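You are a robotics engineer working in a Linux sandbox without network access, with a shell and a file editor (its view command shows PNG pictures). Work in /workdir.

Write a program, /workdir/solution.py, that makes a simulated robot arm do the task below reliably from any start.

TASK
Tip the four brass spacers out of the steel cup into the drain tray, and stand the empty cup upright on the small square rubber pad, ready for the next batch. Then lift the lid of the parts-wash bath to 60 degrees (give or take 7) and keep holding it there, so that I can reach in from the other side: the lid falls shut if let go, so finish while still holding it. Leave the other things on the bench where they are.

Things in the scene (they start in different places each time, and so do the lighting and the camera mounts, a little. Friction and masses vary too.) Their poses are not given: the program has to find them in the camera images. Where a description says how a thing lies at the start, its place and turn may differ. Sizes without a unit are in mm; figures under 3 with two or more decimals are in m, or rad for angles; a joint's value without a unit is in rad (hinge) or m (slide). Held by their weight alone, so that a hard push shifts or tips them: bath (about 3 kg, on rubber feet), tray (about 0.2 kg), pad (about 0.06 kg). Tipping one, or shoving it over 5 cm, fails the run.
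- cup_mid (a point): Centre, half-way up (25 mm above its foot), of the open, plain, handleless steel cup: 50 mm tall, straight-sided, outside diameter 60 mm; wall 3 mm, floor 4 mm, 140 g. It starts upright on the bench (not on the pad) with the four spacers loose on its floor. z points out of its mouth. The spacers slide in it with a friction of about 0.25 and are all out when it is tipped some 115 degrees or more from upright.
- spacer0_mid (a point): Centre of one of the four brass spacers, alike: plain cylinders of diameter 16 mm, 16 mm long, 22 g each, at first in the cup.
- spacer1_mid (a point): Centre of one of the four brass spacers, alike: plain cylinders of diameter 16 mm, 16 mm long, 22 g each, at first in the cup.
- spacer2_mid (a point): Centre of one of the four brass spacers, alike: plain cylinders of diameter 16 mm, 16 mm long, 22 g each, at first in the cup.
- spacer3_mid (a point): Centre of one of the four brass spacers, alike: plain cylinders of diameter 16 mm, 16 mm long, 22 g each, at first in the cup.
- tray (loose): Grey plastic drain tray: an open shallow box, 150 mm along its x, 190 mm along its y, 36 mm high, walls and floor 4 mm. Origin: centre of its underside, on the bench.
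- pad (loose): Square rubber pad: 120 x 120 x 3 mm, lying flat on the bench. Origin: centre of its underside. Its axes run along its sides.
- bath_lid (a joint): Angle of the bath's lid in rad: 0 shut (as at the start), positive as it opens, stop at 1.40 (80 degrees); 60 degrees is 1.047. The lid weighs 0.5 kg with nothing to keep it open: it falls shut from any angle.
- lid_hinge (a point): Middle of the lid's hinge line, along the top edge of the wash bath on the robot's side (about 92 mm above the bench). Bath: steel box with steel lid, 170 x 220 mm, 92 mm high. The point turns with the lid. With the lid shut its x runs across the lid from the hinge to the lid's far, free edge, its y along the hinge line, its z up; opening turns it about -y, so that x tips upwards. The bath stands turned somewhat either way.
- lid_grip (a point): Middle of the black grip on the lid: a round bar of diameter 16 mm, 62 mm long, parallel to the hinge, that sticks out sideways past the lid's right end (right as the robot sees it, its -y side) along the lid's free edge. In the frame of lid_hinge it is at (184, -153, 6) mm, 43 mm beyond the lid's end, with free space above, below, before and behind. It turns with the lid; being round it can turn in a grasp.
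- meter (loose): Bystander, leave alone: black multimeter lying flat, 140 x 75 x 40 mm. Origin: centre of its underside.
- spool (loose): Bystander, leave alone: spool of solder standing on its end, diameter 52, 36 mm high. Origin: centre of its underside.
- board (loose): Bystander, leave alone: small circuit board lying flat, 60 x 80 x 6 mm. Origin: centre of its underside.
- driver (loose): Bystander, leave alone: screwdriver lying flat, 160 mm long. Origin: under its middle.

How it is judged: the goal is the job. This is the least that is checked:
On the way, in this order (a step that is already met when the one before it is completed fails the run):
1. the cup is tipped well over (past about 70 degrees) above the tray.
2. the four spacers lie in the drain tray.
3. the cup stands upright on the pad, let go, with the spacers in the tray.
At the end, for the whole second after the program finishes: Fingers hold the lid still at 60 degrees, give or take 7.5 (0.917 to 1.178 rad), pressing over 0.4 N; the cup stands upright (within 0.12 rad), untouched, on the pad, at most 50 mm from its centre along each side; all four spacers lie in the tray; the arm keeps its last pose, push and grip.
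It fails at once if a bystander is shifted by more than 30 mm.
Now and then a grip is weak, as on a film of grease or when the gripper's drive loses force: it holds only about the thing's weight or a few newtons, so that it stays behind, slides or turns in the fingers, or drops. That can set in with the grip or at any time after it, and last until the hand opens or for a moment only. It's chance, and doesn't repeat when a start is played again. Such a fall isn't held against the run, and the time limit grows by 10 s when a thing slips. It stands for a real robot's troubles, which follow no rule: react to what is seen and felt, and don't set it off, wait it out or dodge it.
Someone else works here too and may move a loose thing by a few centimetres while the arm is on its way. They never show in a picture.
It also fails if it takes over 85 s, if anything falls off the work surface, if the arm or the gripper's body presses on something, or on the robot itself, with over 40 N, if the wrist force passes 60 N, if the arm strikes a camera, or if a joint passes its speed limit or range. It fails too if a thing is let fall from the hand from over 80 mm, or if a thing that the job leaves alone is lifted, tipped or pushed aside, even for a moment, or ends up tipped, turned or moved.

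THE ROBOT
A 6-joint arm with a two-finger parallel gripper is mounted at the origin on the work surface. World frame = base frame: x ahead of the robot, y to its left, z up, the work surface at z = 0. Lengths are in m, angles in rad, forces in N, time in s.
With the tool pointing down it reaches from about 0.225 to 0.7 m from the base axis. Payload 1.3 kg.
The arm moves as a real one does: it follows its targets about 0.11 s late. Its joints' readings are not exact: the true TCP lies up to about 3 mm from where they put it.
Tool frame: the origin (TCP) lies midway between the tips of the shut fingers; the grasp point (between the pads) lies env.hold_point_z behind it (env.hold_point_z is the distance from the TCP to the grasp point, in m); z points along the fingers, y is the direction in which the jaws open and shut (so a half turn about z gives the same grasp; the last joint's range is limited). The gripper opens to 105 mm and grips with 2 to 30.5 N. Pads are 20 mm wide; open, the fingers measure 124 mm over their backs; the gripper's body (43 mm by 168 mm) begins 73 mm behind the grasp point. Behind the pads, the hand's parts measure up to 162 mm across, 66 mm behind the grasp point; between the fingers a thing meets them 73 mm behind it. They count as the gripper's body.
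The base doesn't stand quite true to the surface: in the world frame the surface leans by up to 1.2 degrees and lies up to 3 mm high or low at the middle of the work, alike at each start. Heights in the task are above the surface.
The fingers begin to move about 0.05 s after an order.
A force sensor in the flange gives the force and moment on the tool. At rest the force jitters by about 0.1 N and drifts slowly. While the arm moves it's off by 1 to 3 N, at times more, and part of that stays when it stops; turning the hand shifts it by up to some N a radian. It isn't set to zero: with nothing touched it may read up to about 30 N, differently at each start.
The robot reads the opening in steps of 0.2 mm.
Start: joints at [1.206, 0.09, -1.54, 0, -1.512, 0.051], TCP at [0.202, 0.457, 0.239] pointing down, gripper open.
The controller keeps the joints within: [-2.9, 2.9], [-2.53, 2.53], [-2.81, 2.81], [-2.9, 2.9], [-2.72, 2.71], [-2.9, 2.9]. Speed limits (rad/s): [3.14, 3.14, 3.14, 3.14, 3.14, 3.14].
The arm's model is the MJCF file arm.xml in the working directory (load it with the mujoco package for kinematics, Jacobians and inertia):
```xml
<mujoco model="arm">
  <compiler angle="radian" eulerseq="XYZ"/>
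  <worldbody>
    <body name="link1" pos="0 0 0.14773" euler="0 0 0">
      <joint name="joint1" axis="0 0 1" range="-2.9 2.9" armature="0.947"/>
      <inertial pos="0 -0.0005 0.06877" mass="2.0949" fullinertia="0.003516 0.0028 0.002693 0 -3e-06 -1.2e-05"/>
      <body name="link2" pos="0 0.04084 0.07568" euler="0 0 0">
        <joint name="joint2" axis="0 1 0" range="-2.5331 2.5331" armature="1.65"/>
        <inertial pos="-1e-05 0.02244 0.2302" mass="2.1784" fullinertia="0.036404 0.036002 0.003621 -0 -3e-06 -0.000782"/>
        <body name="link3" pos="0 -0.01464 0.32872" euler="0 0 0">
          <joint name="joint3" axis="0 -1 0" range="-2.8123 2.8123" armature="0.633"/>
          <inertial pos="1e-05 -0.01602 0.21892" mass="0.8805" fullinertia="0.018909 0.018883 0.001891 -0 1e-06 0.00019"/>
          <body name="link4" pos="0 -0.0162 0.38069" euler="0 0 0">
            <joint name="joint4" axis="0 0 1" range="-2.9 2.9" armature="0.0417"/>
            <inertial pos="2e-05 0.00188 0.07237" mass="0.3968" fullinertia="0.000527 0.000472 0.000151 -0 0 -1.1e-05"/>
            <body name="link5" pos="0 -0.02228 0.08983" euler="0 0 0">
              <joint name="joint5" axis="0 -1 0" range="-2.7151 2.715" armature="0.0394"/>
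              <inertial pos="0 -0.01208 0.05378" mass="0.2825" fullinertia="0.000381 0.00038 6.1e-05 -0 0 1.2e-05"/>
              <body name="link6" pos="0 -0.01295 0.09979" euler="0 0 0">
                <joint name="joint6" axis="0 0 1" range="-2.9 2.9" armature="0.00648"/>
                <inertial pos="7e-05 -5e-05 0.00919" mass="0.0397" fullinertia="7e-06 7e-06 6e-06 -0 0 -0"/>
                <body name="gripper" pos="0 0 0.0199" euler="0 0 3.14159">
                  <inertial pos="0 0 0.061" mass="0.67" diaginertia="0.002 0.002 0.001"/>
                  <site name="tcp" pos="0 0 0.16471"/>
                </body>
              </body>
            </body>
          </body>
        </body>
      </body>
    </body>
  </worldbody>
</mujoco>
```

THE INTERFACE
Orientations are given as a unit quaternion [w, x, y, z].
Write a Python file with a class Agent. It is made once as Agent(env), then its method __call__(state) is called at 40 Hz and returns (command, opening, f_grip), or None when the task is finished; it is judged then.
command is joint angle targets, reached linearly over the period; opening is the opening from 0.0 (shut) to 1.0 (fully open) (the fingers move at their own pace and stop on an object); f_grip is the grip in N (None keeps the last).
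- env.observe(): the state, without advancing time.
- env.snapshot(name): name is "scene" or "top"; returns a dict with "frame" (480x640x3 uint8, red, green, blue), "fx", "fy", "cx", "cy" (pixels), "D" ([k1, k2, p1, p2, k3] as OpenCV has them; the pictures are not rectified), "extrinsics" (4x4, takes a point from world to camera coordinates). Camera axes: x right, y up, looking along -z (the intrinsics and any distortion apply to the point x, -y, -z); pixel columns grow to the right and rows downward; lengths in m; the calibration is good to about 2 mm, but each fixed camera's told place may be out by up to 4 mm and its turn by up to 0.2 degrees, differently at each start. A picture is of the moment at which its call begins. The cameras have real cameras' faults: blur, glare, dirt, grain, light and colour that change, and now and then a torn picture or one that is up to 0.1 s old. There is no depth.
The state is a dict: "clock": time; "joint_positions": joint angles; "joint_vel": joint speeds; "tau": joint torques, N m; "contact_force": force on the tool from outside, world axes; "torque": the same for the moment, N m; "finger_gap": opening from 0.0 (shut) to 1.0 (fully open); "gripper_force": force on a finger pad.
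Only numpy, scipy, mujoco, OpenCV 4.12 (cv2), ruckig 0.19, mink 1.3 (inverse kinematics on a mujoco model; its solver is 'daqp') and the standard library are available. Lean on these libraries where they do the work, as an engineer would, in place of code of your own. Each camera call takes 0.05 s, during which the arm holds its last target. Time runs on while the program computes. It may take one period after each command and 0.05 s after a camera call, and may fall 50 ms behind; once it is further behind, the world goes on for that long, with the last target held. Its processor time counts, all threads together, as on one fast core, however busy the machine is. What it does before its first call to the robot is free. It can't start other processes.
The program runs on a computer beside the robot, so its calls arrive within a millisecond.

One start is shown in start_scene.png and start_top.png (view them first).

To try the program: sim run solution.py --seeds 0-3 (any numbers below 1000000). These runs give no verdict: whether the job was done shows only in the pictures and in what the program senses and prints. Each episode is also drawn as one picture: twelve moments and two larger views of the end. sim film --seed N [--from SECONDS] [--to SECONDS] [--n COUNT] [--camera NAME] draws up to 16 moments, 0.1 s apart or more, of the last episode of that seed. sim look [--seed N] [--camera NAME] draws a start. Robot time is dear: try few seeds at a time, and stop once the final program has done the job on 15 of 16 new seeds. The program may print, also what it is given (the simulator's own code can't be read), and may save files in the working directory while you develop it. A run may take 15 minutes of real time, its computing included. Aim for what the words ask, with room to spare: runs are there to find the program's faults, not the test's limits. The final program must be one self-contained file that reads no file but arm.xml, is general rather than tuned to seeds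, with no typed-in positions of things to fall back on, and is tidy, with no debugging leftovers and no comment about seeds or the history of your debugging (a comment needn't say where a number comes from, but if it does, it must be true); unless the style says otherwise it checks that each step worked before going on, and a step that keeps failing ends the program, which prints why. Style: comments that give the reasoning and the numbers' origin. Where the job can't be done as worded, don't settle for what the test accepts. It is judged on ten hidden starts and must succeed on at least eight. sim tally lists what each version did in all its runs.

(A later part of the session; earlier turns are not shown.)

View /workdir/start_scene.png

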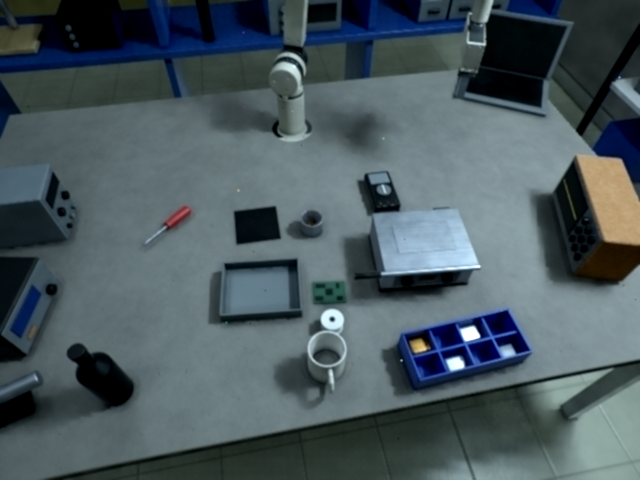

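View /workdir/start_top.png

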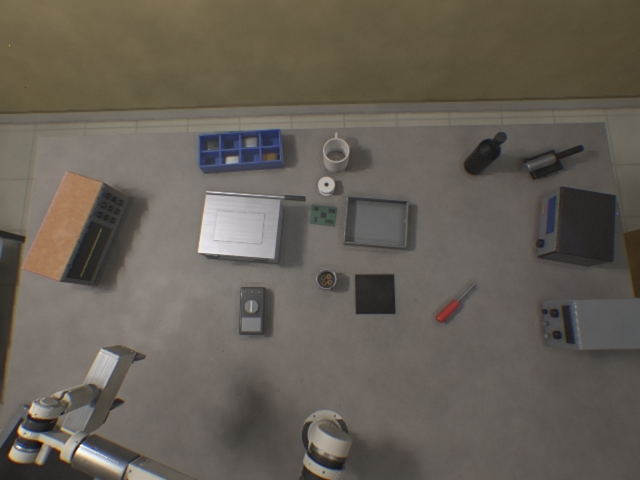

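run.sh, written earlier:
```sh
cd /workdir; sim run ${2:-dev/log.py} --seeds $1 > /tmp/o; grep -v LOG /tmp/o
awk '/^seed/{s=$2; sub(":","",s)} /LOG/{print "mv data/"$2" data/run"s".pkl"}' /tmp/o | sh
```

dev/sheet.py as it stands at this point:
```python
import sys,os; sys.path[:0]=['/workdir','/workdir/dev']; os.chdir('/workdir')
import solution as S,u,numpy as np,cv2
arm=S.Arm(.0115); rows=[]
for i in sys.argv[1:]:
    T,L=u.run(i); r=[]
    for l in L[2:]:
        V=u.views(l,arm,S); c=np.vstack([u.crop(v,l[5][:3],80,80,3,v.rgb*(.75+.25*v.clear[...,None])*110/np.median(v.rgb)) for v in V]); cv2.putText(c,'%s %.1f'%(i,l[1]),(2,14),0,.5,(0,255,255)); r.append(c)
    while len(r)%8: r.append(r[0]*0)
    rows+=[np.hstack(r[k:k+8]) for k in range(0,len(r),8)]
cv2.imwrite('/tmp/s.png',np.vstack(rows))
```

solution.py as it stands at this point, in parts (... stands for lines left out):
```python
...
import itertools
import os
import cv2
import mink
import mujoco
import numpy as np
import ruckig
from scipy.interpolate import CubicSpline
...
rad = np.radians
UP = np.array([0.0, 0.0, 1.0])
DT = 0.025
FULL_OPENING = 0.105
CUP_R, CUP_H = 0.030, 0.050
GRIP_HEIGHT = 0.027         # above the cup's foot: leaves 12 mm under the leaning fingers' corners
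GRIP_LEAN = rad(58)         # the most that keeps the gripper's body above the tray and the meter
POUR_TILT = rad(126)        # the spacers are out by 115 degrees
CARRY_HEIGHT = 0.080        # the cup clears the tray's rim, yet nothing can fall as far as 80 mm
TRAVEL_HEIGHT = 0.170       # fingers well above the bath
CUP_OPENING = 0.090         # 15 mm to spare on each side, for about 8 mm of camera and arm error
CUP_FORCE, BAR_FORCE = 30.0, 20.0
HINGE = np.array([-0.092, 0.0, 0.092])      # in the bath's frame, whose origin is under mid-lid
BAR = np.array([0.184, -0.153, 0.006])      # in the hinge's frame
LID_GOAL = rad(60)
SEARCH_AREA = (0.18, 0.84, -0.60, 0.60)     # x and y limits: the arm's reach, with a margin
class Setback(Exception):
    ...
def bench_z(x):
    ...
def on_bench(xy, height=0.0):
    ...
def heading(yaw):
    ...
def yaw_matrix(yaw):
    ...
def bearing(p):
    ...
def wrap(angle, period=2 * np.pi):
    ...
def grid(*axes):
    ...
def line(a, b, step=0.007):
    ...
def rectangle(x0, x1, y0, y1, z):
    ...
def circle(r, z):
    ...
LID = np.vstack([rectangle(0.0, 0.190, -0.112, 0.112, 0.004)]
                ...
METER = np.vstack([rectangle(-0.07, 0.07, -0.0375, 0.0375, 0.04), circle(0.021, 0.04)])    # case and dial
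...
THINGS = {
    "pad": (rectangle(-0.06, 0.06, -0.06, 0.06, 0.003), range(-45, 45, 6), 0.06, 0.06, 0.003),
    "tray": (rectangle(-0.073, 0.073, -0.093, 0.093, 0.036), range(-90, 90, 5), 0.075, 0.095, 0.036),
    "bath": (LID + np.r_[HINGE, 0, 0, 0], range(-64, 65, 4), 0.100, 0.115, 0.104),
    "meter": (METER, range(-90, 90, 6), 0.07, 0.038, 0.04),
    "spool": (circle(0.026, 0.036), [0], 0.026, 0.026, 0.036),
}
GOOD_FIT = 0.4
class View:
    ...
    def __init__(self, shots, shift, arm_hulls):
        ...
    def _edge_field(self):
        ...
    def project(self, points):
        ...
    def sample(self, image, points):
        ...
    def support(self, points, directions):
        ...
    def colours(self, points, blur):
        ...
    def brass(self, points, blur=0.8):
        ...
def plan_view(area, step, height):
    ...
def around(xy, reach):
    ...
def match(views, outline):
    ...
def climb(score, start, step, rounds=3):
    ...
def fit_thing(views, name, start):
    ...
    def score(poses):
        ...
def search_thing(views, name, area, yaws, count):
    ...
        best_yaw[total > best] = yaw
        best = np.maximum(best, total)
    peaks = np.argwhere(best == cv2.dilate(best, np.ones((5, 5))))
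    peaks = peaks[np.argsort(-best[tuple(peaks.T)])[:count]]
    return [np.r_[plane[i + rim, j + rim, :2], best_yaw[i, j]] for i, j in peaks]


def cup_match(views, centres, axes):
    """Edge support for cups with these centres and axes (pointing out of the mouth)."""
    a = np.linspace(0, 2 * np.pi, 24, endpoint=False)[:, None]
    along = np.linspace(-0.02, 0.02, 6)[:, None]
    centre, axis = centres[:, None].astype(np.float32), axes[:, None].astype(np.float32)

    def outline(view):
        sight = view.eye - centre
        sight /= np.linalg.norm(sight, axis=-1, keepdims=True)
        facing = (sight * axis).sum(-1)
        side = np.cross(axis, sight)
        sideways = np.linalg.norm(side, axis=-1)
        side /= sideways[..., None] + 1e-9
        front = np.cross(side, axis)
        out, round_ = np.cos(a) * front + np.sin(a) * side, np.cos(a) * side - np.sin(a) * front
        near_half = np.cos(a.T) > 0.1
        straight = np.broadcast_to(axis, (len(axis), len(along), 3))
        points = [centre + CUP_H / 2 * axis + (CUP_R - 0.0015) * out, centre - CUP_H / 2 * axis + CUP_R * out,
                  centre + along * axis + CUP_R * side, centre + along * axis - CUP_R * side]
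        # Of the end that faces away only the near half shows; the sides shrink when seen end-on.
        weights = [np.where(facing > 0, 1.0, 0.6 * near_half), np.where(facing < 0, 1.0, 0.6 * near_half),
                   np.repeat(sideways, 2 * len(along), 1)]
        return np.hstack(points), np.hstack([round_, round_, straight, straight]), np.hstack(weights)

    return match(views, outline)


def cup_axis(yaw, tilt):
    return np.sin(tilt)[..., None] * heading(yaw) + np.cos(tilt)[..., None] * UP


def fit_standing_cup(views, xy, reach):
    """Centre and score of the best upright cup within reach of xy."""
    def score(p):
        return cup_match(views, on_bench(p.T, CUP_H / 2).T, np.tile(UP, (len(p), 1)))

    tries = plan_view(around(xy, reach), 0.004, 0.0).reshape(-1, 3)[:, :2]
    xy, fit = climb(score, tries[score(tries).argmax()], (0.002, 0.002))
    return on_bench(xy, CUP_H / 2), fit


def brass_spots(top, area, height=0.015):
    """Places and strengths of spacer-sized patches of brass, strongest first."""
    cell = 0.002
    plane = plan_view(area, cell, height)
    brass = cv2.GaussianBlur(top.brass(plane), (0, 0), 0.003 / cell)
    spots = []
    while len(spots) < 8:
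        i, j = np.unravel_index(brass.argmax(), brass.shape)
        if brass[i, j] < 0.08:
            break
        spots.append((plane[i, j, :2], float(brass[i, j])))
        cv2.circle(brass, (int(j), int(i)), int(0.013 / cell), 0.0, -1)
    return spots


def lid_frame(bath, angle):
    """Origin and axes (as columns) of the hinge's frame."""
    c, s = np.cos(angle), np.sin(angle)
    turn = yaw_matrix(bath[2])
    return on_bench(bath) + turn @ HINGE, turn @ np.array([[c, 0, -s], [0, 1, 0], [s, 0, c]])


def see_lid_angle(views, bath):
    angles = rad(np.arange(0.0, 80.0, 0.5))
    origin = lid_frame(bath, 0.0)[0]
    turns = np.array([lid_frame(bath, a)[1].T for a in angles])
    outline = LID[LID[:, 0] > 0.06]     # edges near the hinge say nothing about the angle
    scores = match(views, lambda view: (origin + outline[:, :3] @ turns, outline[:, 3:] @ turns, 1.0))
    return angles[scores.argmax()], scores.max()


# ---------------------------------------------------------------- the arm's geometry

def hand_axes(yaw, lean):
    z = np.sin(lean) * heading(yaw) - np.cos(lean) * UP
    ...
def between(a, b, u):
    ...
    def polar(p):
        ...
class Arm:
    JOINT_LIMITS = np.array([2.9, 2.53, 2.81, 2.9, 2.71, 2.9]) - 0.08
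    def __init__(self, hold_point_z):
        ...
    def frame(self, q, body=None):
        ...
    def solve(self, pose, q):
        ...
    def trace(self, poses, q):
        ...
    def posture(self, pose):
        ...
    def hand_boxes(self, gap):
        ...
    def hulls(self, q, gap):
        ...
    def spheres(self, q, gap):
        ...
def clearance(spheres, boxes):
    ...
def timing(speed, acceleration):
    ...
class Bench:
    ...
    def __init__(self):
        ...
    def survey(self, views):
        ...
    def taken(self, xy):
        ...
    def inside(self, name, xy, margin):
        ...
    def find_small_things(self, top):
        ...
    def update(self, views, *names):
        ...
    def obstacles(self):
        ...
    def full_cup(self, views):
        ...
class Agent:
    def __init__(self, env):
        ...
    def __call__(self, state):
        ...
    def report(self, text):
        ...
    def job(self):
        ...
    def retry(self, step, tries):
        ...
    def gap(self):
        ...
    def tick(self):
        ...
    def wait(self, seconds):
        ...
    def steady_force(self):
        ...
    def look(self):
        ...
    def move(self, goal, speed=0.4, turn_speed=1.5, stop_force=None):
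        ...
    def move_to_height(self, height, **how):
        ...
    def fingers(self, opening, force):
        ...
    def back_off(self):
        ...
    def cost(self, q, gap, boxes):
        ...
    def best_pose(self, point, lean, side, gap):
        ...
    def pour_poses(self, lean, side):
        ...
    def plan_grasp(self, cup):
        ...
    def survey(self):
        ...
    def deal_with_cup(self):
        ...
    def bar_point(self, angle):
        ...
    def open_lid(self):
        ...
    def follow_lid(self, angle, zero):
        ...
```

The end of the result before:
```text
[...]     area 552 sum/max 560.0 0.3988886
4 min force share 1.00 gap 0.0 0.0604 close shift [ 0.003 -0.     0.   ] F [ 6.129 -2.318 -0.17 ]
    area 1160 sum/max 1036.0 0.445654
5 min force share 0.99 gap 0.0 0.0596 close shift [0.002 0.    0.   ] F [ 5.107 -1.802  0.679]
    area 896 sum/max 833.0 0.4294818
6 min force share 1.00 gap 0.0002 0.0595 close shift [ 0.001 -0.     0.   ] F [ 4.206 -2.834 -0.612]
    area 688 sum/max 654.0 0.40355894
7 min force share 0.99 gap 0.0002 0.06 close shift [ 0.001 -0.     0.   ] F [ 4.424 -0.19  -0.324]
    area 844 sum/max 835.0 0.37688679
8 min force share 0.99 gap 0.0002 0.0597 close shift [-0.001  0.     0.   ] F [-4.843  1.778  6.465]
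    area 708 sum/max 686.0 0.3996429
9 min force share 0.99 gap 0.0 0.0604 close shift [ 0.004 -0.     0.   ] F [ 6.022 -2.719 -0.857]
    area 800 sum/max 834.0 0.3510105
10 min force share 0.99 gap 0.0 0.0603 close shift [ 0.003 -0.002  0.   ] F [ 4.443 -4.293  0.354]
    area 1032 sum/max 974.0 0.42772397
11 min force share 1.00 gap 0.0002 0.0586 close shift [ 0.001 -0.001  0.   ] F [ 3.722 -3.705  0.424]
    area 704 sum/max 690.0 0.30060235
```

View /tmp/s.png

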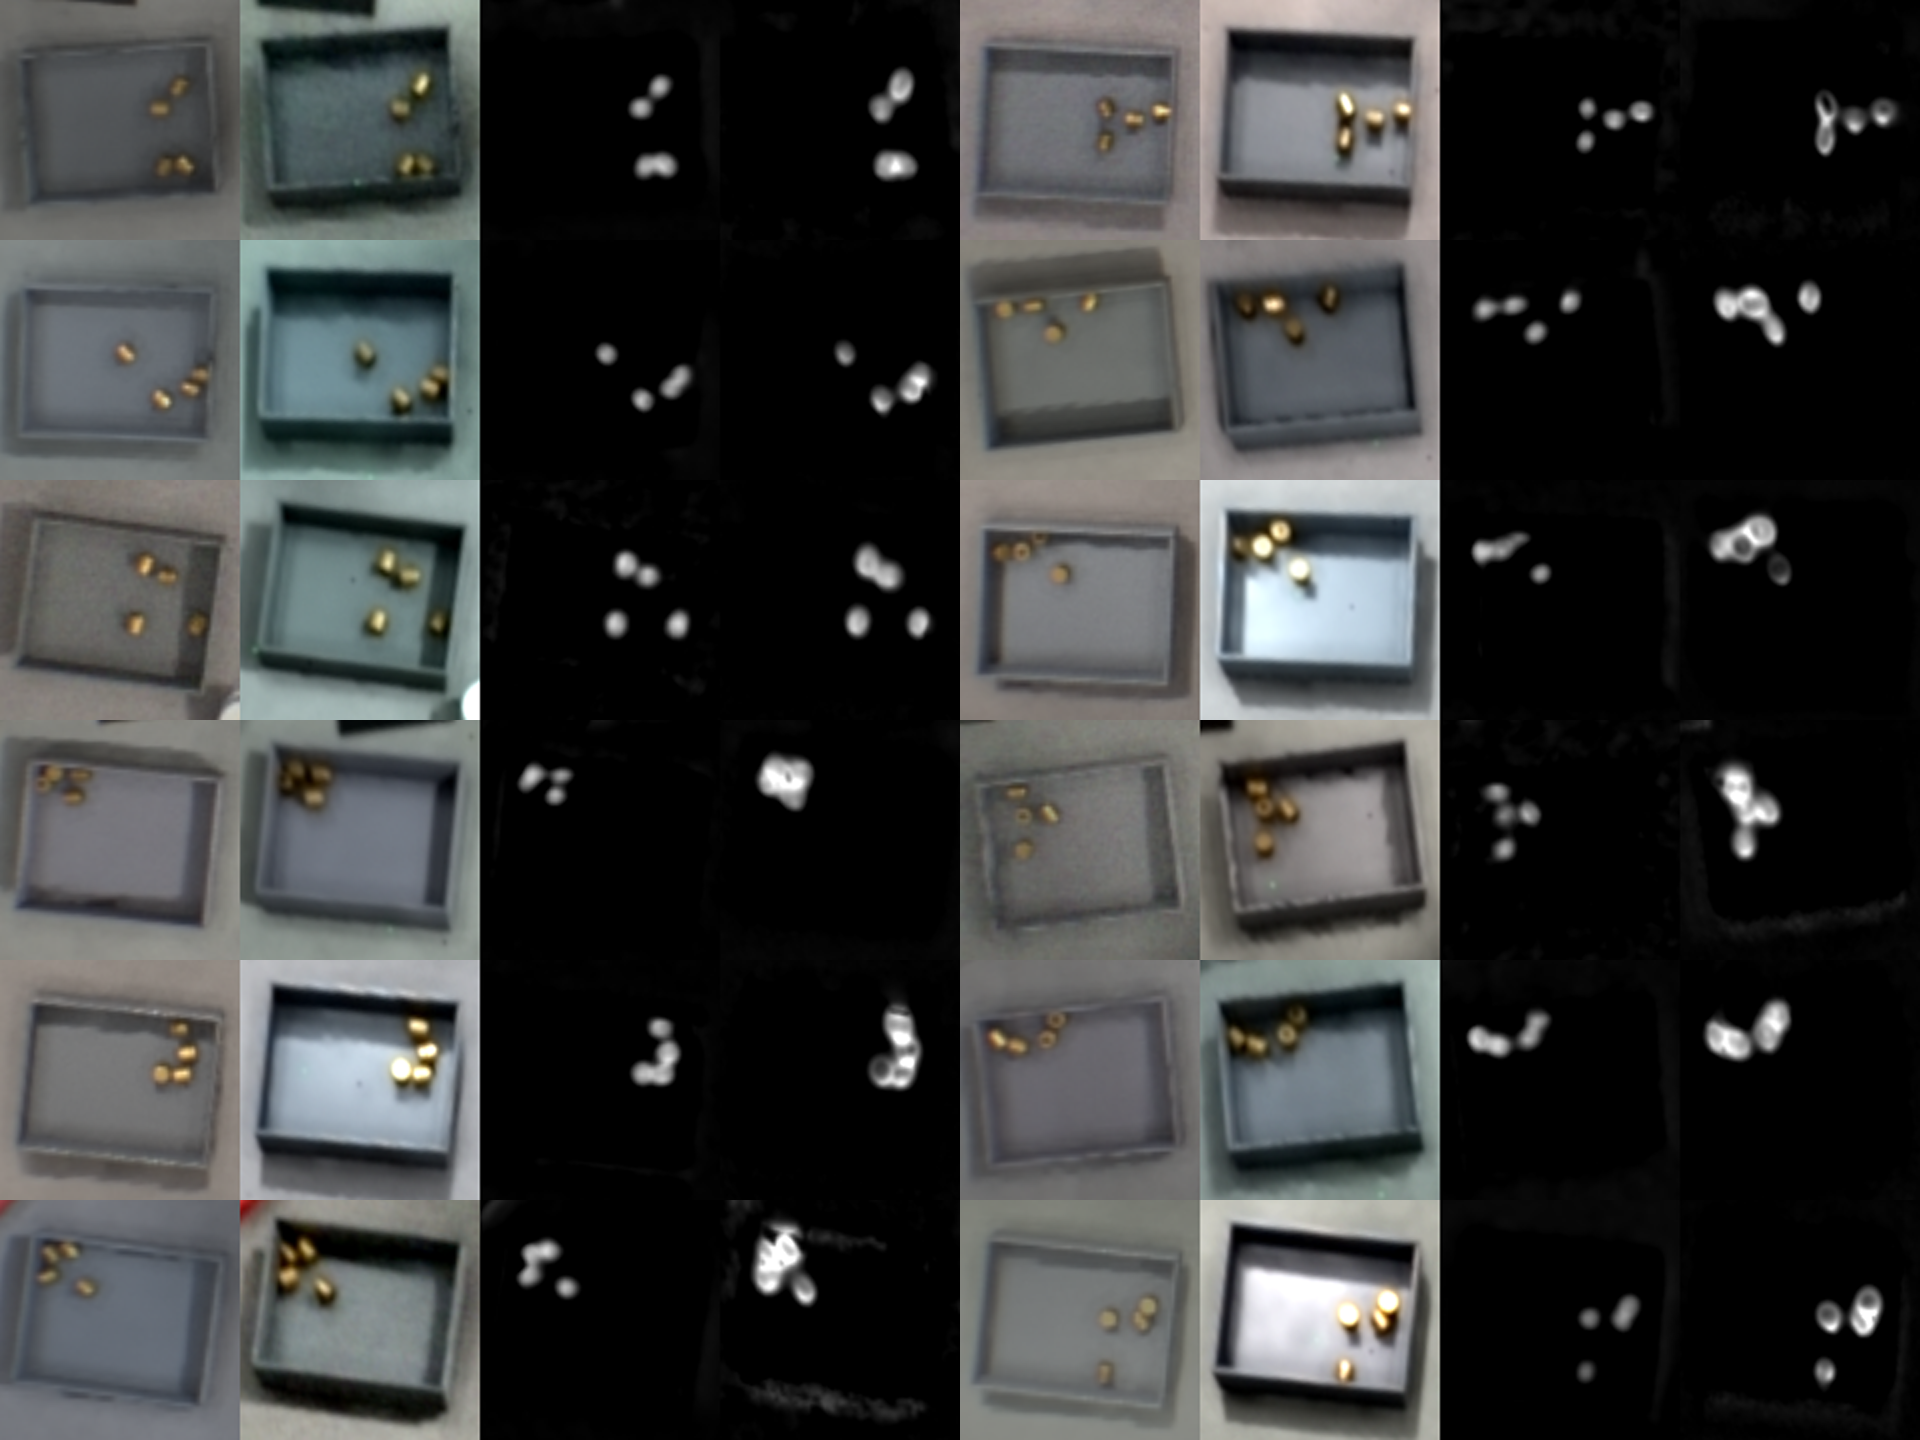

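```bash
cd /workdir; cat > dev/drop.py <<'E'
import sys; sys.path[:0]=['/workdir','/workdir/dev']
import numpy as np, solution as S, log
class Agent(log.Agent):
    def tick(s):
        if s.held_width and not getattr(s,'fired',0):
            tilt=58-np.degrees(s.pose[4])*s.sg
            if s.trig(tilt): s.fired=1; s.opening=.064; s.held_width=None; s.report('DROP tilt %.0f'%tilt); raise S.Setback('x')
        elif not s.held_width: s.sg=np.sign(s.pose[4])
        yield from super().tick()
    def job(s):
        k=int(abs(s.state['contact_force'][0])*1e5)
        k=int(open('/workdir/dev/mode').read())
        s.trig=[lambda t:s.bench.inside('tray',s.pose,-.005),lambda t:t>65,lambda t:t>95,lambda t:t>124][k]
        s.q=np.array(s.state["joint_positions"]); p,a=s.arm.frame(s.q); s.pose=np.r_[p,S.bearing(a[:,0]),0.]
        yield from s.survey()
        try: yield from s.deal_with_cup()
        except S.Setback: pass
        at=s.pose.copy()
        yield from s.wait(.5)
        yield from s.back_off()
        b=S.bearing(at)+.9
        yield from s.move([.35*np.cos(b),.35*np.sin(b),.25,b+S.wrap(s.pose[3]-S.bearing(s.pose)),0],speed=.55)
        s.pose=at
        yield from s.look()
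E
for m in 0 1 2 3; do echo $m > dev/mode; sh dev/run.sh $((100+2*m))-$((101+2*m)) dev/drop.py | grep -v drawn| cut -c1-200; done
cat > dev/t4.py <<'E'
import sys,os; sys.path[:0]=['/workdir','/workdir/dev']; os.chdir('/workdir')
import solution as S,u,numpy as np,cv2
arm=S.Arm(.0115); ims=[]
for i in range(100,108):
    T,L=u.run(i); l=L[-1]; V=u.views(l,arm,S)
    ims.append(np.hstack([u.crop(v,S.on_bench(l[5],.03),120,100,4,v.rgb*120/np.median(v.rgb)) for v in V]))
cv2.imwrite('/tmp/s.png',np.hstack([np.vstack(ims[::2]),np.vstack(ims[1::2])]))
E
python dev/t4.py
```

View /tmp/s.png

```text
seed 100: ran (13.69 s, 0.19 s of it while the program computed)
  peaks (forces smoothed over 0.04 s; joint_speed as a share of its limit): {'wrist_N': 2.75, 'joint_speed': 0.45}
  printed:
      4.9 s  cup [ 0.479 -0.127  0.024] 0.3610235355405659
      8.7 s  DROP tilt -0
seed 101: ran (13.75 s, 0.23 s of it while the program computed)
  peaks (forces smoothed over 0.04 s; joint_speed as a share of its limit): {'wrist_N': 3.16, 'joint_speed': 0.46}
  printed:
      5.0 s  cup [ 0.576 -0.142  0.022] 0.4214483661717624
      8.7 s  DROP tilt -0
2 run
seed 102: ran (15.8 s, 0.12 s of it while the program computed)
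  peaks (forces smoothed over 0.04 s; joint_speed as a share of its limit): {'wrist_N': 2.79, 'joint_speed': 0.4}; upsets: ['tray was moved 26 mm at 3.5 s']
  printed:
      5.1 s  cup [ 0.401 -0.247  0.026] 0.4552716807821612
     10.8 s  DROP tilt 66
seed 103: ran (16.59 s, 0.17 s of it while the program computed)
  peaks (forces smoothed over 0.04 s; joint_speed as a share of its limit): {'wrist_N': 3.05, 'joint_speed': 0.39}; upsets: ['tray was moved 18 mm at 6.0 s']
  printed:
      5.1 s  cup [ 0.398 -0.205  0.026] 0.4006946400787883
     11.4 s  DROP tilt 65
2 run
seed 104: ran (17.3 s, 0.23 s of it while the program computed)
  peaks (forces smoothed over 0.04 s; joint_speed as a share of its limit): {'wrist_N': 3.06, 'joint_speed': 0.37}
  printed:
      5.0 s  cup [ 0.616 -0.059  0.022] 0.4763254264464666
     12.2 s  DROP tilt 96
seed 105: ran (17.42 s, 0.17 s of it while the program computed)
  peaks (forces smoothed over 0.04 s; joint_speed as a share of its limit): {'wrist_N': 3.04, 'joint_speed': 0.35}; upsets: ['tray was moved 29 mm at 4.5 s']
  printed:
      5.2 s  cup [ 0.432 -0.257  0.025] 0.5656742141042224
     12.3 s  DROP tilt 96
2 run
seed 106: ran (17.52 s, 0.19 s of it while the program computed)
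  peaks (forces smoothed over 0.04 s; joint_speed as a share of its limit): {'wrist_N': 3.07, 'joint_speed': 0.43}
  printed:
      4.5 s  cup [ 0.553 -0.119  0.023] 0.46927657657832683
     12.4 s  DROP tilt 124
seed 107: ran (17.81 s, 0.23 s of it while the program computed)
  peaks (forces smoothed over 0.04 s; joint_speed as a share of its limit): {'wrist_N': 2.94, 'joint_speed': 0.45}
  printed:
      4.4 s  cup [ 0.535 -0.023  0.023] 0.41960447708489
     12.7 s  DROP tilt 124
2 run
```

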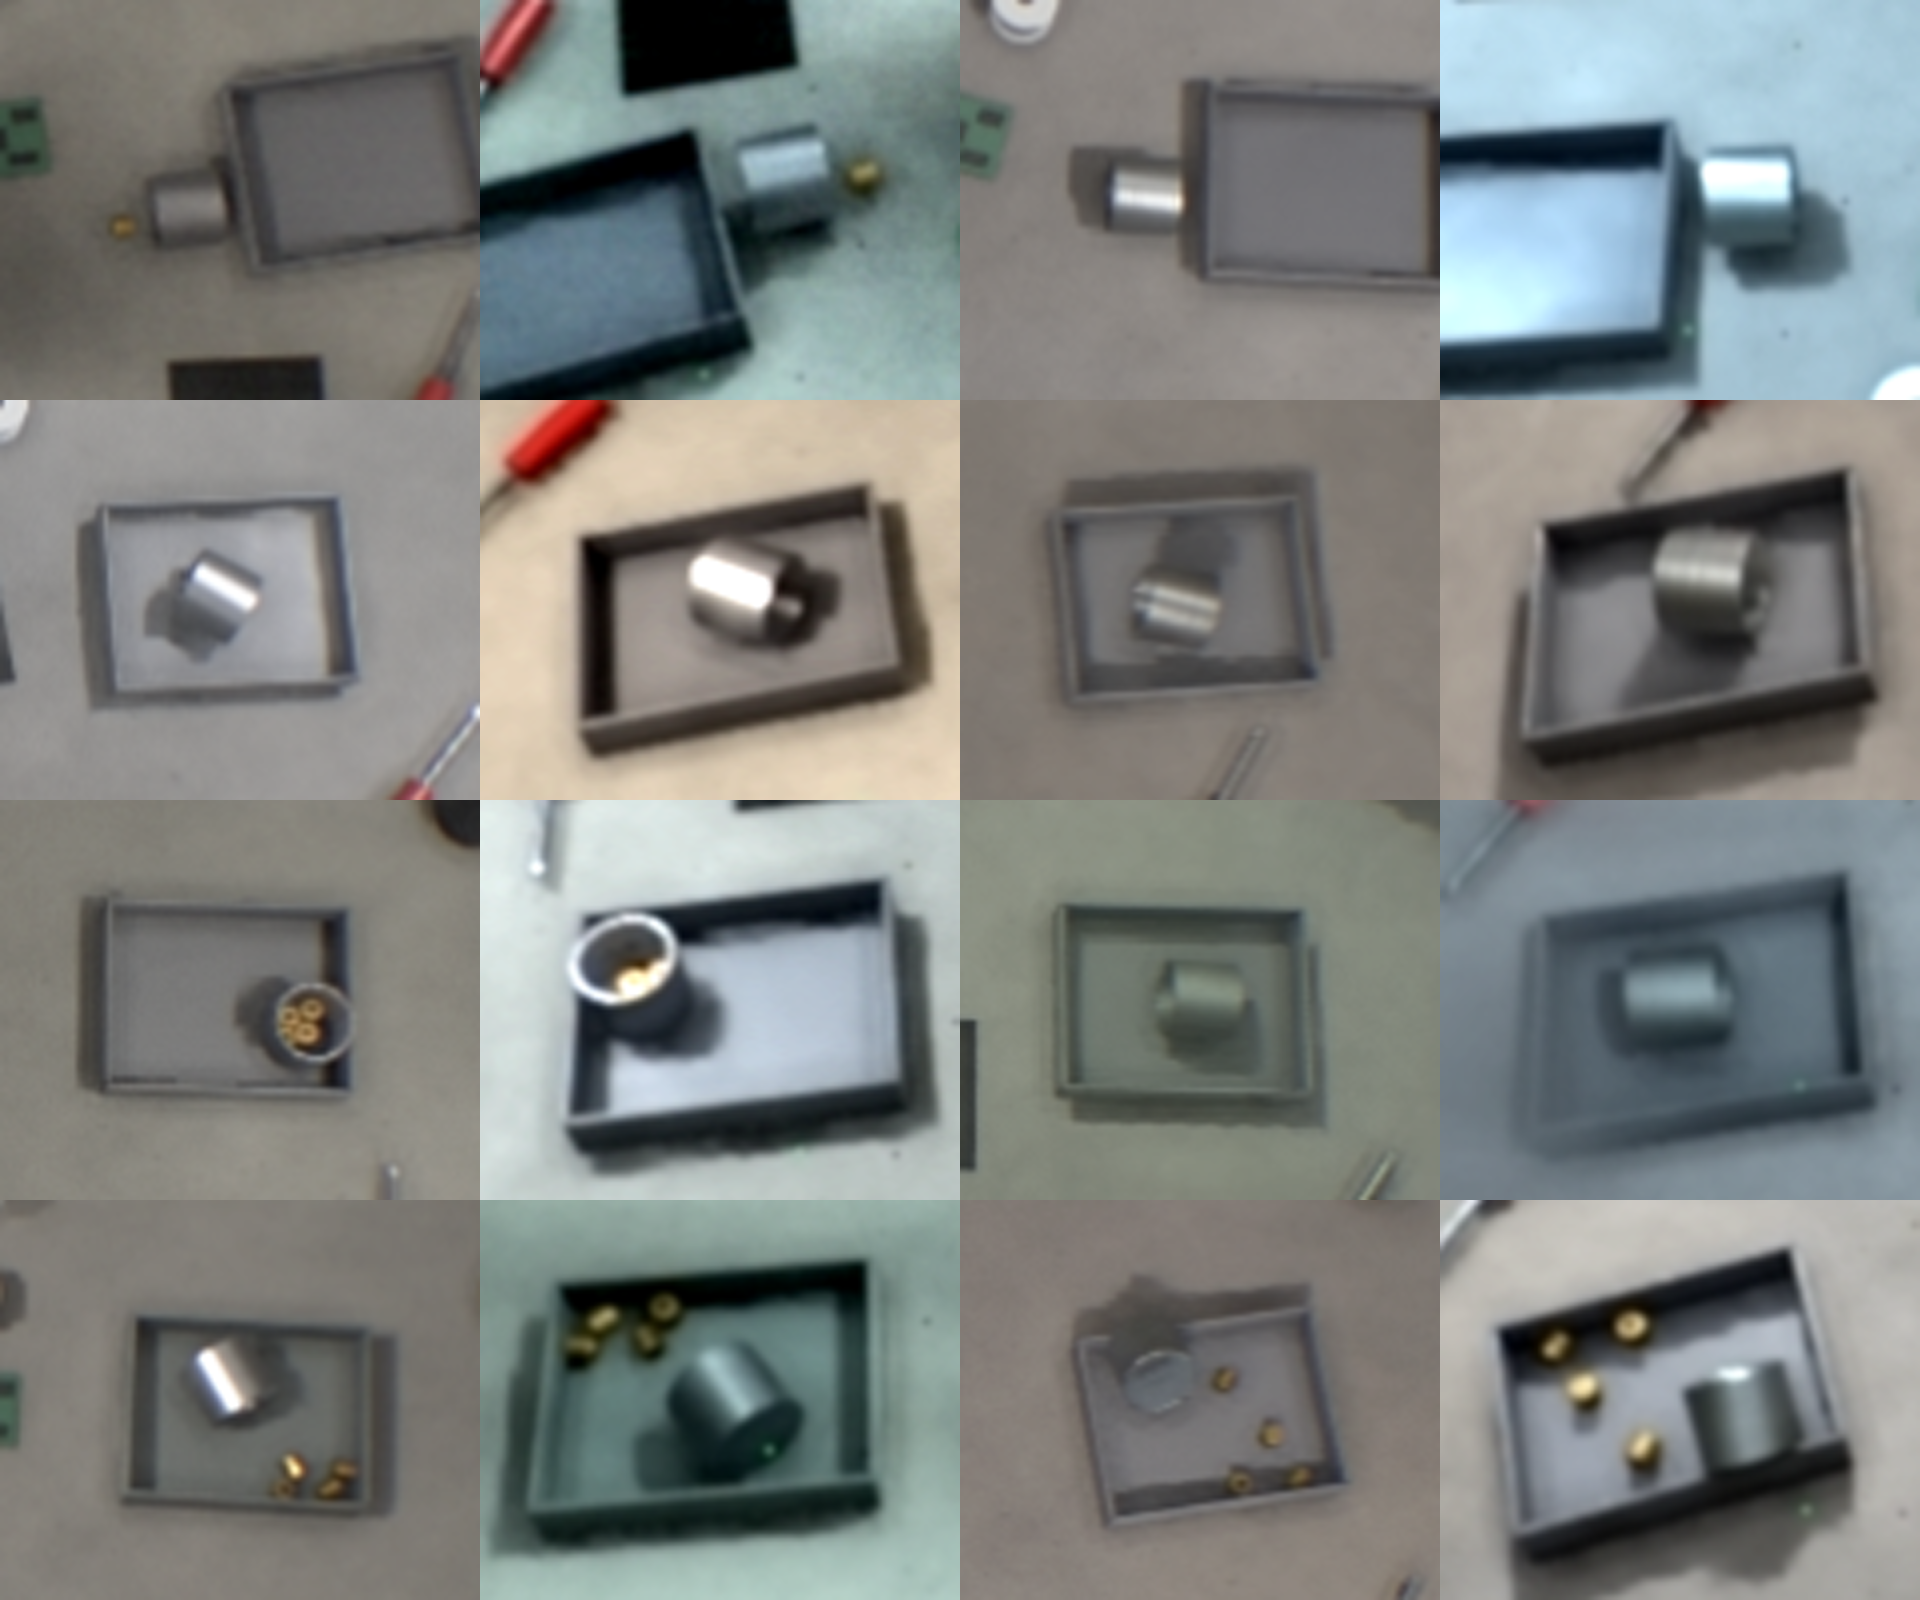

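```bash
cd /workdir; python - <<'E'
s=open('solution.py').read()
a=s.index('def cup_match'); b=s.index('def brass_spots')
s=s[:a]+'''def cup_axis(yaw, tilt):
    return np.sin(tilt)[..., None] * heading(yaw) + np.cos(tilt)[..., None] * UP


def cup_outline(view, cups):
    """Outlines of cups given as rows of (x, y, z of the centre, yaw, tilt of the mouth towards yaw)."""
    a = np.linspace(0, 2 * np.pi, 24, endpoint=False, dtype=np.float32)
    along = np.linspace(-0.018, 0.018, 5, dtype=np.float32)[:, None]
    centre, axis = np.float32(cups[:, None, :3]), np.float32(cup_axis(*cups.T[3:])[:, None])
    sight = np.float32(view.eye) - centre
    sight /= np.linalg.norm(sight, axis=-1, keepdims=True)
    facing = (sight * axis).sum(-1)
    side = np.cross(axis, sight)
    sideways = np.linalg.norm(side, axis=-1)
    side /= sideways[..., None] + 1e-9
    front = np.cross(side, axis)
    plane = np.hstack([front, side])
    out, tangent = np.c_[np.cos(a), np.sin(a)] @ plane, np.c_[-np.sin(a), np.cos(a)] @ plane
    # Two silhouette lines, and between them the streaks that light draws along a steel cylinder.
    lines = [centre + along * axis + CUP_R * out[:, [k]] for k in (6, -6, 2, 0, -2)]
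    points = [centre + CUP_H / 2 * axis + (CUP_R - 0.0015) * out, centre - CUP_H / 2 * axis + CUP_R * out, *lines]
    directions = [tangent, tangent, np.repeat(axis, len(lines) * len(along), 1)]
    # Of the end that faces away only the near half shows; the sides shrink when seen end-on.
    near_half = 0.7 * (np.cos(a) > 0.1)
    weights = [np.where(facing > 0.1, 1.0, near_half), np.where(facing < -0.1, 1.0, near_half),
               sideways * np.repeat([1.5, 1.5, 0, 0, 0], len(along)) + sideways ** 6 * np.repeat([0, 0, 1, 1, 1], len(along))]
    return np.hstack(points), np.hstack(directions), np.hstack(weights)


def cup_match(views, cups):
    return match(views, lambda view: cup_outline(view, cups))


def fit_standing_cup(views, xy, reach):
    """Centre and score of the best upright cup within reach of xy."""
    def score(p):
        return cup_match(views, np.c_[on_bench(p.T, CUP_H / 2).T, 0 * p])

    tries = plan_view(around(xy, reach), 0.004, 0.0).reshape(-1, 3)[:, :2]
    xy, fit = climb(score, tries[score(tries).argmax()], (0.002, 0.002))
    return on_bench(xy, CUP_H / 2), fit


'''+s[b:]
open('solution.py','w').write(s)
E
cat > dev/t5.py <<'E'
import sys,os,time; sys.path[:0]=['/workdir','/workdir/dev']; os.chdir('/workdir')
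from solution import *
import solution as S,u
np.set_printoptions(precision=3,suppress=True,linewidth=200)
arm=S.Arm(.0115); ims=[]
for i in range(100,108):
    T,L=u.run(i); l=L[-1]; V=u.views(l,arm,S); t=time.time()
    pts=plan_view(around(l[5],.13),.006,.032).reshape(-1,3); C=[]
    for yaw,tilt,dz in [(0,0,-.005)]+[(y,np.pi/2,0) for y in rad(np.arange(0,180,15))]:
        c=np.c_[pts+dz*UP,np.tile([yaw,tilt],(len(pts),1))]; s=cup_match(V,c); 
        for k in np.argsort(-s)[:2]: C.append((s[k],c[k]))
    C.sort(key=lambda a:-a[0]); t1=time.time()
    R=sorted([climb(lambda c:cup_match(V,c),c,(.003,.003,.003,.12,.12)) for _,c in C[:8]],key=lambda a:-a[1])
    print(i,round(t1-t,2),round(time.time()-t1,2),'drop',l[5],[(c,round(s,2)) for c,s in R if c is R[0][0] or np.linalg.norm(c[:2]-R[0][0][:2])>.015][:3],R[0][0][2]-bench_z(R[0][0][0]))
    o=[]
    for v in V:
        p=S.on_bench(l[5],.03); im=u.crop(v,p,120,100,4,v.rgb*120/np.median(v.rgb)); P,_,W=cup_outline(v,R[0][0][None])
        for q,w in zip(v.project(P[0])-v.project(p[None]),W[0]):
            if w>.2: cv2.circle(im,tuple((q*4+[240,200]).astype(int)),1,(0,0,255),-1)
        o.append(im)
    ims.append(np.hstack(o))
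cv2.imwrite('/tmp/s.png',np.hstack([np.vstack(ims[::2]),np.vstack(ims[1::2])]))
for i in range(12):
    T,L=u.run(i)
    for l in (L[3],L[4],L[6]):
        V=u.views(l,arm,S); p=l[5]; t=time.time()
        def cups(h): return np.c_[p[:3]+h[:,:3]@yaw_matrix(p[3]).T,np.full(len(h),p[3]),h[:,3]]
        sc=lambda h:cup_match(V,cups(h))
        n=climb(sc,[0,0,-.002,0],(.002,.002,.002,.06))
        g=grid(np.arange(-.028,.029,.004),[n[0][1]],np.arange(-.032,.021,.004),rad(np.arange(-90,90,12)))
        b=climb(sc,g[sc(g).argmax()],(.002,.002,.002,.06))
        print(i,n[0],round(n[1],2),'|',b[0],round(b[1],2),round(time.time()-t,2),'brass',V[0].brass(plan_view(around(p,.02),.002,.07)).max().round(2))
E
python dev/t5.py
```

View /tmp/s.png

```text
100 0.53 0.45 drop [ 0.553 -0.234  0.078 -1.856  1.012] [(array([ 0.545, -0.192,  0.03 ,  1.653,  1.631]), 0.41), (array([ 0.562, -0.193,  0.031,  1.639,  1.691]), 0.37)] 0.032045
101 0.48 0.4 drop [ 0.61  -0.253  0.077 -2.283 -1.012] [(array([ 0.613, -0.214,  0.015, -0.45 , -0.21 ]), 0.46), (array([ 0.63 , -0.212,  0.032,  1.563,  1.721]), 0.41)] 0.018660000000000003
102 0.46 0.33 drop [ 0.534 -0.323  0.078 -2.12   0.143] [(array([ 0.537, -0.304,  0.032,  1.069,  1.601]), 0.41)] 0.033530000000000004
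103 0.46 0.37 drop [ 0.588 -0.407  0.077 -1.85   0.128] [(array([ 0.593, -0.387,  0.039, -0.66 , -0.24 ]), 0.34), (array([ 0.577, -0.393,  0.016, -0.48 , -0.24 ]), 0.33), (array([ 0.572, -0.453,  0.034,  0.18 ,  1.361]), 0.25)] 0.04216500000000001
104 0.46 0.34 drop [ 0.614 -0.294  0.077 -1.79   0.658] [(array([ 0.592, -0.343,  0.025,  0.   ,  0.03 ]), 0.55), (array([ 0.581, -0.215,  0.031,  1.571,  1.631]), 0.28), (array([ 0.581, -0.215,  0.031,  1.571,  1.631]), 0.28)] 0.02775
105 0.47 0.45 drop [ 0.626 -0.332  0.076 -1.624  0.658] [(array([ 0.625, -0.337,  0.024,  1.541,  1.781]), 0.36), (array([ 0.637, -0.327,  0.04 ,  1.623,  1.511]), 0.34), (array([ 0.637, -0.327,  0.039,  1.623,  1.511]), 0.34)] 0.027425
106 0.49 0.55 drop [ 0.665 -0.284  0.076  0.525  1.156] [(array([ 0.679, -0.274,  0.034,  0.502,  1.511]), 0.4)] 0.038765
107 0.5 0.34 drop [ 0.623 -0.331  0.077  0.648  1.156] [(array([ 0.565, -0.281,  0.024,  1.661,  1.541]), 0.31), (array([ 0.631, -0.296,  0.024,  0.   ,  0.   ]), 0.3), (array([ 0.631, -0.296,  0.024,  0.   ,  0.   ]), 0.3)] 0.026630000000000004
0 [-0.001 -0.001 -0.003  0.03 ] 0.49 | [ 0.    -0.001 -0.003 -0.   ] 0.49 0.1 brass 0.38
0 [ 0.003  0.001 -0.005 -0.06 ] 0.5 | [ 0.003  0.002 -0.005 -0.06 ] 0.5 0.11 brass 0.35
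0 [ 0.    -0.001 -0.002  0.   ] 0.47 | [ 0.    -0.001 -0.002  0.   ] 0.47 0.11 brass 0.0
1 [ 0.001 -0.004 -0.004 -0.015] 0.46 | [ 0.001 -0.004 -0.003 -0.015] 0.46 0.1 brass 0.26
1 [-0.001 -0.004 -0.003 -0.015] 0.53 | [-0.001 -0.004 -0.003 -0.015] 0.53 0.11 brass 0.33
1 [-0.003 -0.002 -0.003  0.015] 0.59 | [-0.005 -0.002 -0.004  0.105] 0.58 0.1 brass -0.04
2 [ 0.001 -0.001 -0.005  0.   ] 0.41 | [ 0.    -0.001 -0.004 -0.   ] 0.41 0.1 brass 0.47
2 [ 0.     0.003 -0.003 -0.03 ] 0.45 | [ 0.001  0.002 -0.004 -0.045] 0.45 0.1 brass 0.45
2 [ 0.     0.002 -0.005  0.   ] 0.43 | [ 0.     0.002 -0.005  0.   ] 0.43 0.11 brass 0.0
3 [ 0.002 -0.001 -0.004  0.075] 0.41 | [ 0.002 -0.001 -0.005  0.075] 0.41 0.12 brass 0.33
3 [ 0.    -0.001 -0.003  0.09 ] 0.42 | [ 0.    -0.001 -0.003  0.09 ] 0.42 0.09 brass 0.31
3 [ 0.    -0.002 -0.005  0.03 ] 0.41 | [ 0.    -0.002 -0.005  0.03 ] 0.41 0.1 brass -0.05
4 [ 0.003 -0.004 -0.005 -0.09 ] 0.47 | [ 0.004 -0.004 -0.004 -0.165] 0.46 0.09 brass 0.47
4 [ 0.003 -0.003 -0.006 -0.105] 0.55 | [ 0.003 -0.003 -0.005 -0.105] 0.55 0.13 brass 0.5
4 [-0.003 -0.003 -0.003 -0.015] 0.54 | [-0.003 -0.003 -0.003 -0.015] 0.54 0.1 brass -0.05
5 [ 0.002  0.    -0.001 -0.045] 0.37 | [ 0.002  0.    -0.001 -0.045] 0.37 0.12 brass 0.31
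5 [ 0.002  0.    -0.004 -0.06 ] 0.42 | [-0.001  0.    -0.004  0.045] 0.42 0.11 brass 0.34
5 [-0.001 -0.001 -0.003  0.045] 0.45 | [ 0.002 -0.001 -0.003 -0.119] 0.44 0.11 brass -0.09
6 [-0.001  0.    -0.004  0.09 ] 0.48 | [-0.001  0.    -0.004  0.09 ] 0.48 0.1 brass 0.38
6 [ 0.001  0.002 -0.004 -0.075] 0.54 | [ 0.001  0.002 -0.004 -0.075] 0.54 0.09 brass 0.45
6 [-0.001  0.001 -0.003 -0.045] 0.49 | [-0.001  0.001 -0.003 -0.045] 0.49 0.1 brass -0.03
7 [ 0.001 -0.001 -0.001 -0.06 ] 0.41 | [ 0.    -0.002 -0.002 -0.015] 0.4 0.11 brass 0.39
7 [-0.001  0.    -0.004 -0.03 ] 0.48 | [-0.003  0.    -0.004  0.06 ] 0.48 0.1 brass 0.48
7 [-0.001  0.    -0.001  0.   ] 0.59 | [-0.001  0.    -0.001 -0.   ] 0.59 0.08 brass -0.02
8 [ 0.003  0.002 -0.002 -0.09 ] 0.52 | [ 0.002  0.002 -0.003 -0.06 ] 0.52 0.1 brass 0.56
8 [-0.001  0.002  0.    -0.03 ] 0.54 | [-0.001  0.002  0.    -0.03 ] 0.54 0.1 brass 0.51
8 [ 0.     0.003 -0.003 -0.06 ] 0.49 | [-0.002  0.003 -0.003  0.015] 0.49 0.11 brass 0.0
9 [-0.001 -0.005  0.004 -0.045] 0.46 | [-0.002 -0.006  0.005  0.015] 0.46 0.1 brass 0.33
9 [-0.002 -0.004  0.003  0.045] 0.45 | [-0.002 -0.004  0.003  0.045] 0.45 0.11 brass 0.37
9 [ 0.005 -0.002 -0.004 -0.045] 0.35 | [ 0.005 -0.001 -0.004 -0.045] 0.35 0.11 brass 0.0
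10 [ 0.003  0.004 -0.002 -0.045] 0.47 | [ 0.002  0.004 -0.001 -0.03 ] 0.47 0.1 brass 0.39
10 [-0.002  0.002 -0.001  0.015] 0.52 | [-0.002  0.002 -0.001  0.015] 0.52 0.1 brass 0.38
10 [ 0.002  0.001 -0.002  0.   ] 0.51 | [ 0.002  0.001 -0.002 -0.   ] 0.51 0.1 brass 0.0
11 [ 0.007  0.002 -0.006 -0.135] 0.56 | [ 0.007  0.002 -0.006 -0.135] 0.56 0.1 brass 0.17
11 [ 0.006 -0.001 -0.005 -0.15 ] 0.57 | [ 0.005 -0.001 -0.003 -0.105] 0.57 0.1 brass 0.21
11 [ 0.001 -0.004 -0.005 -0.03 ] 0.47 | [ 0.002 -0.004 -0.007 -0.075] 0.48 0.09 brass -0.02
```

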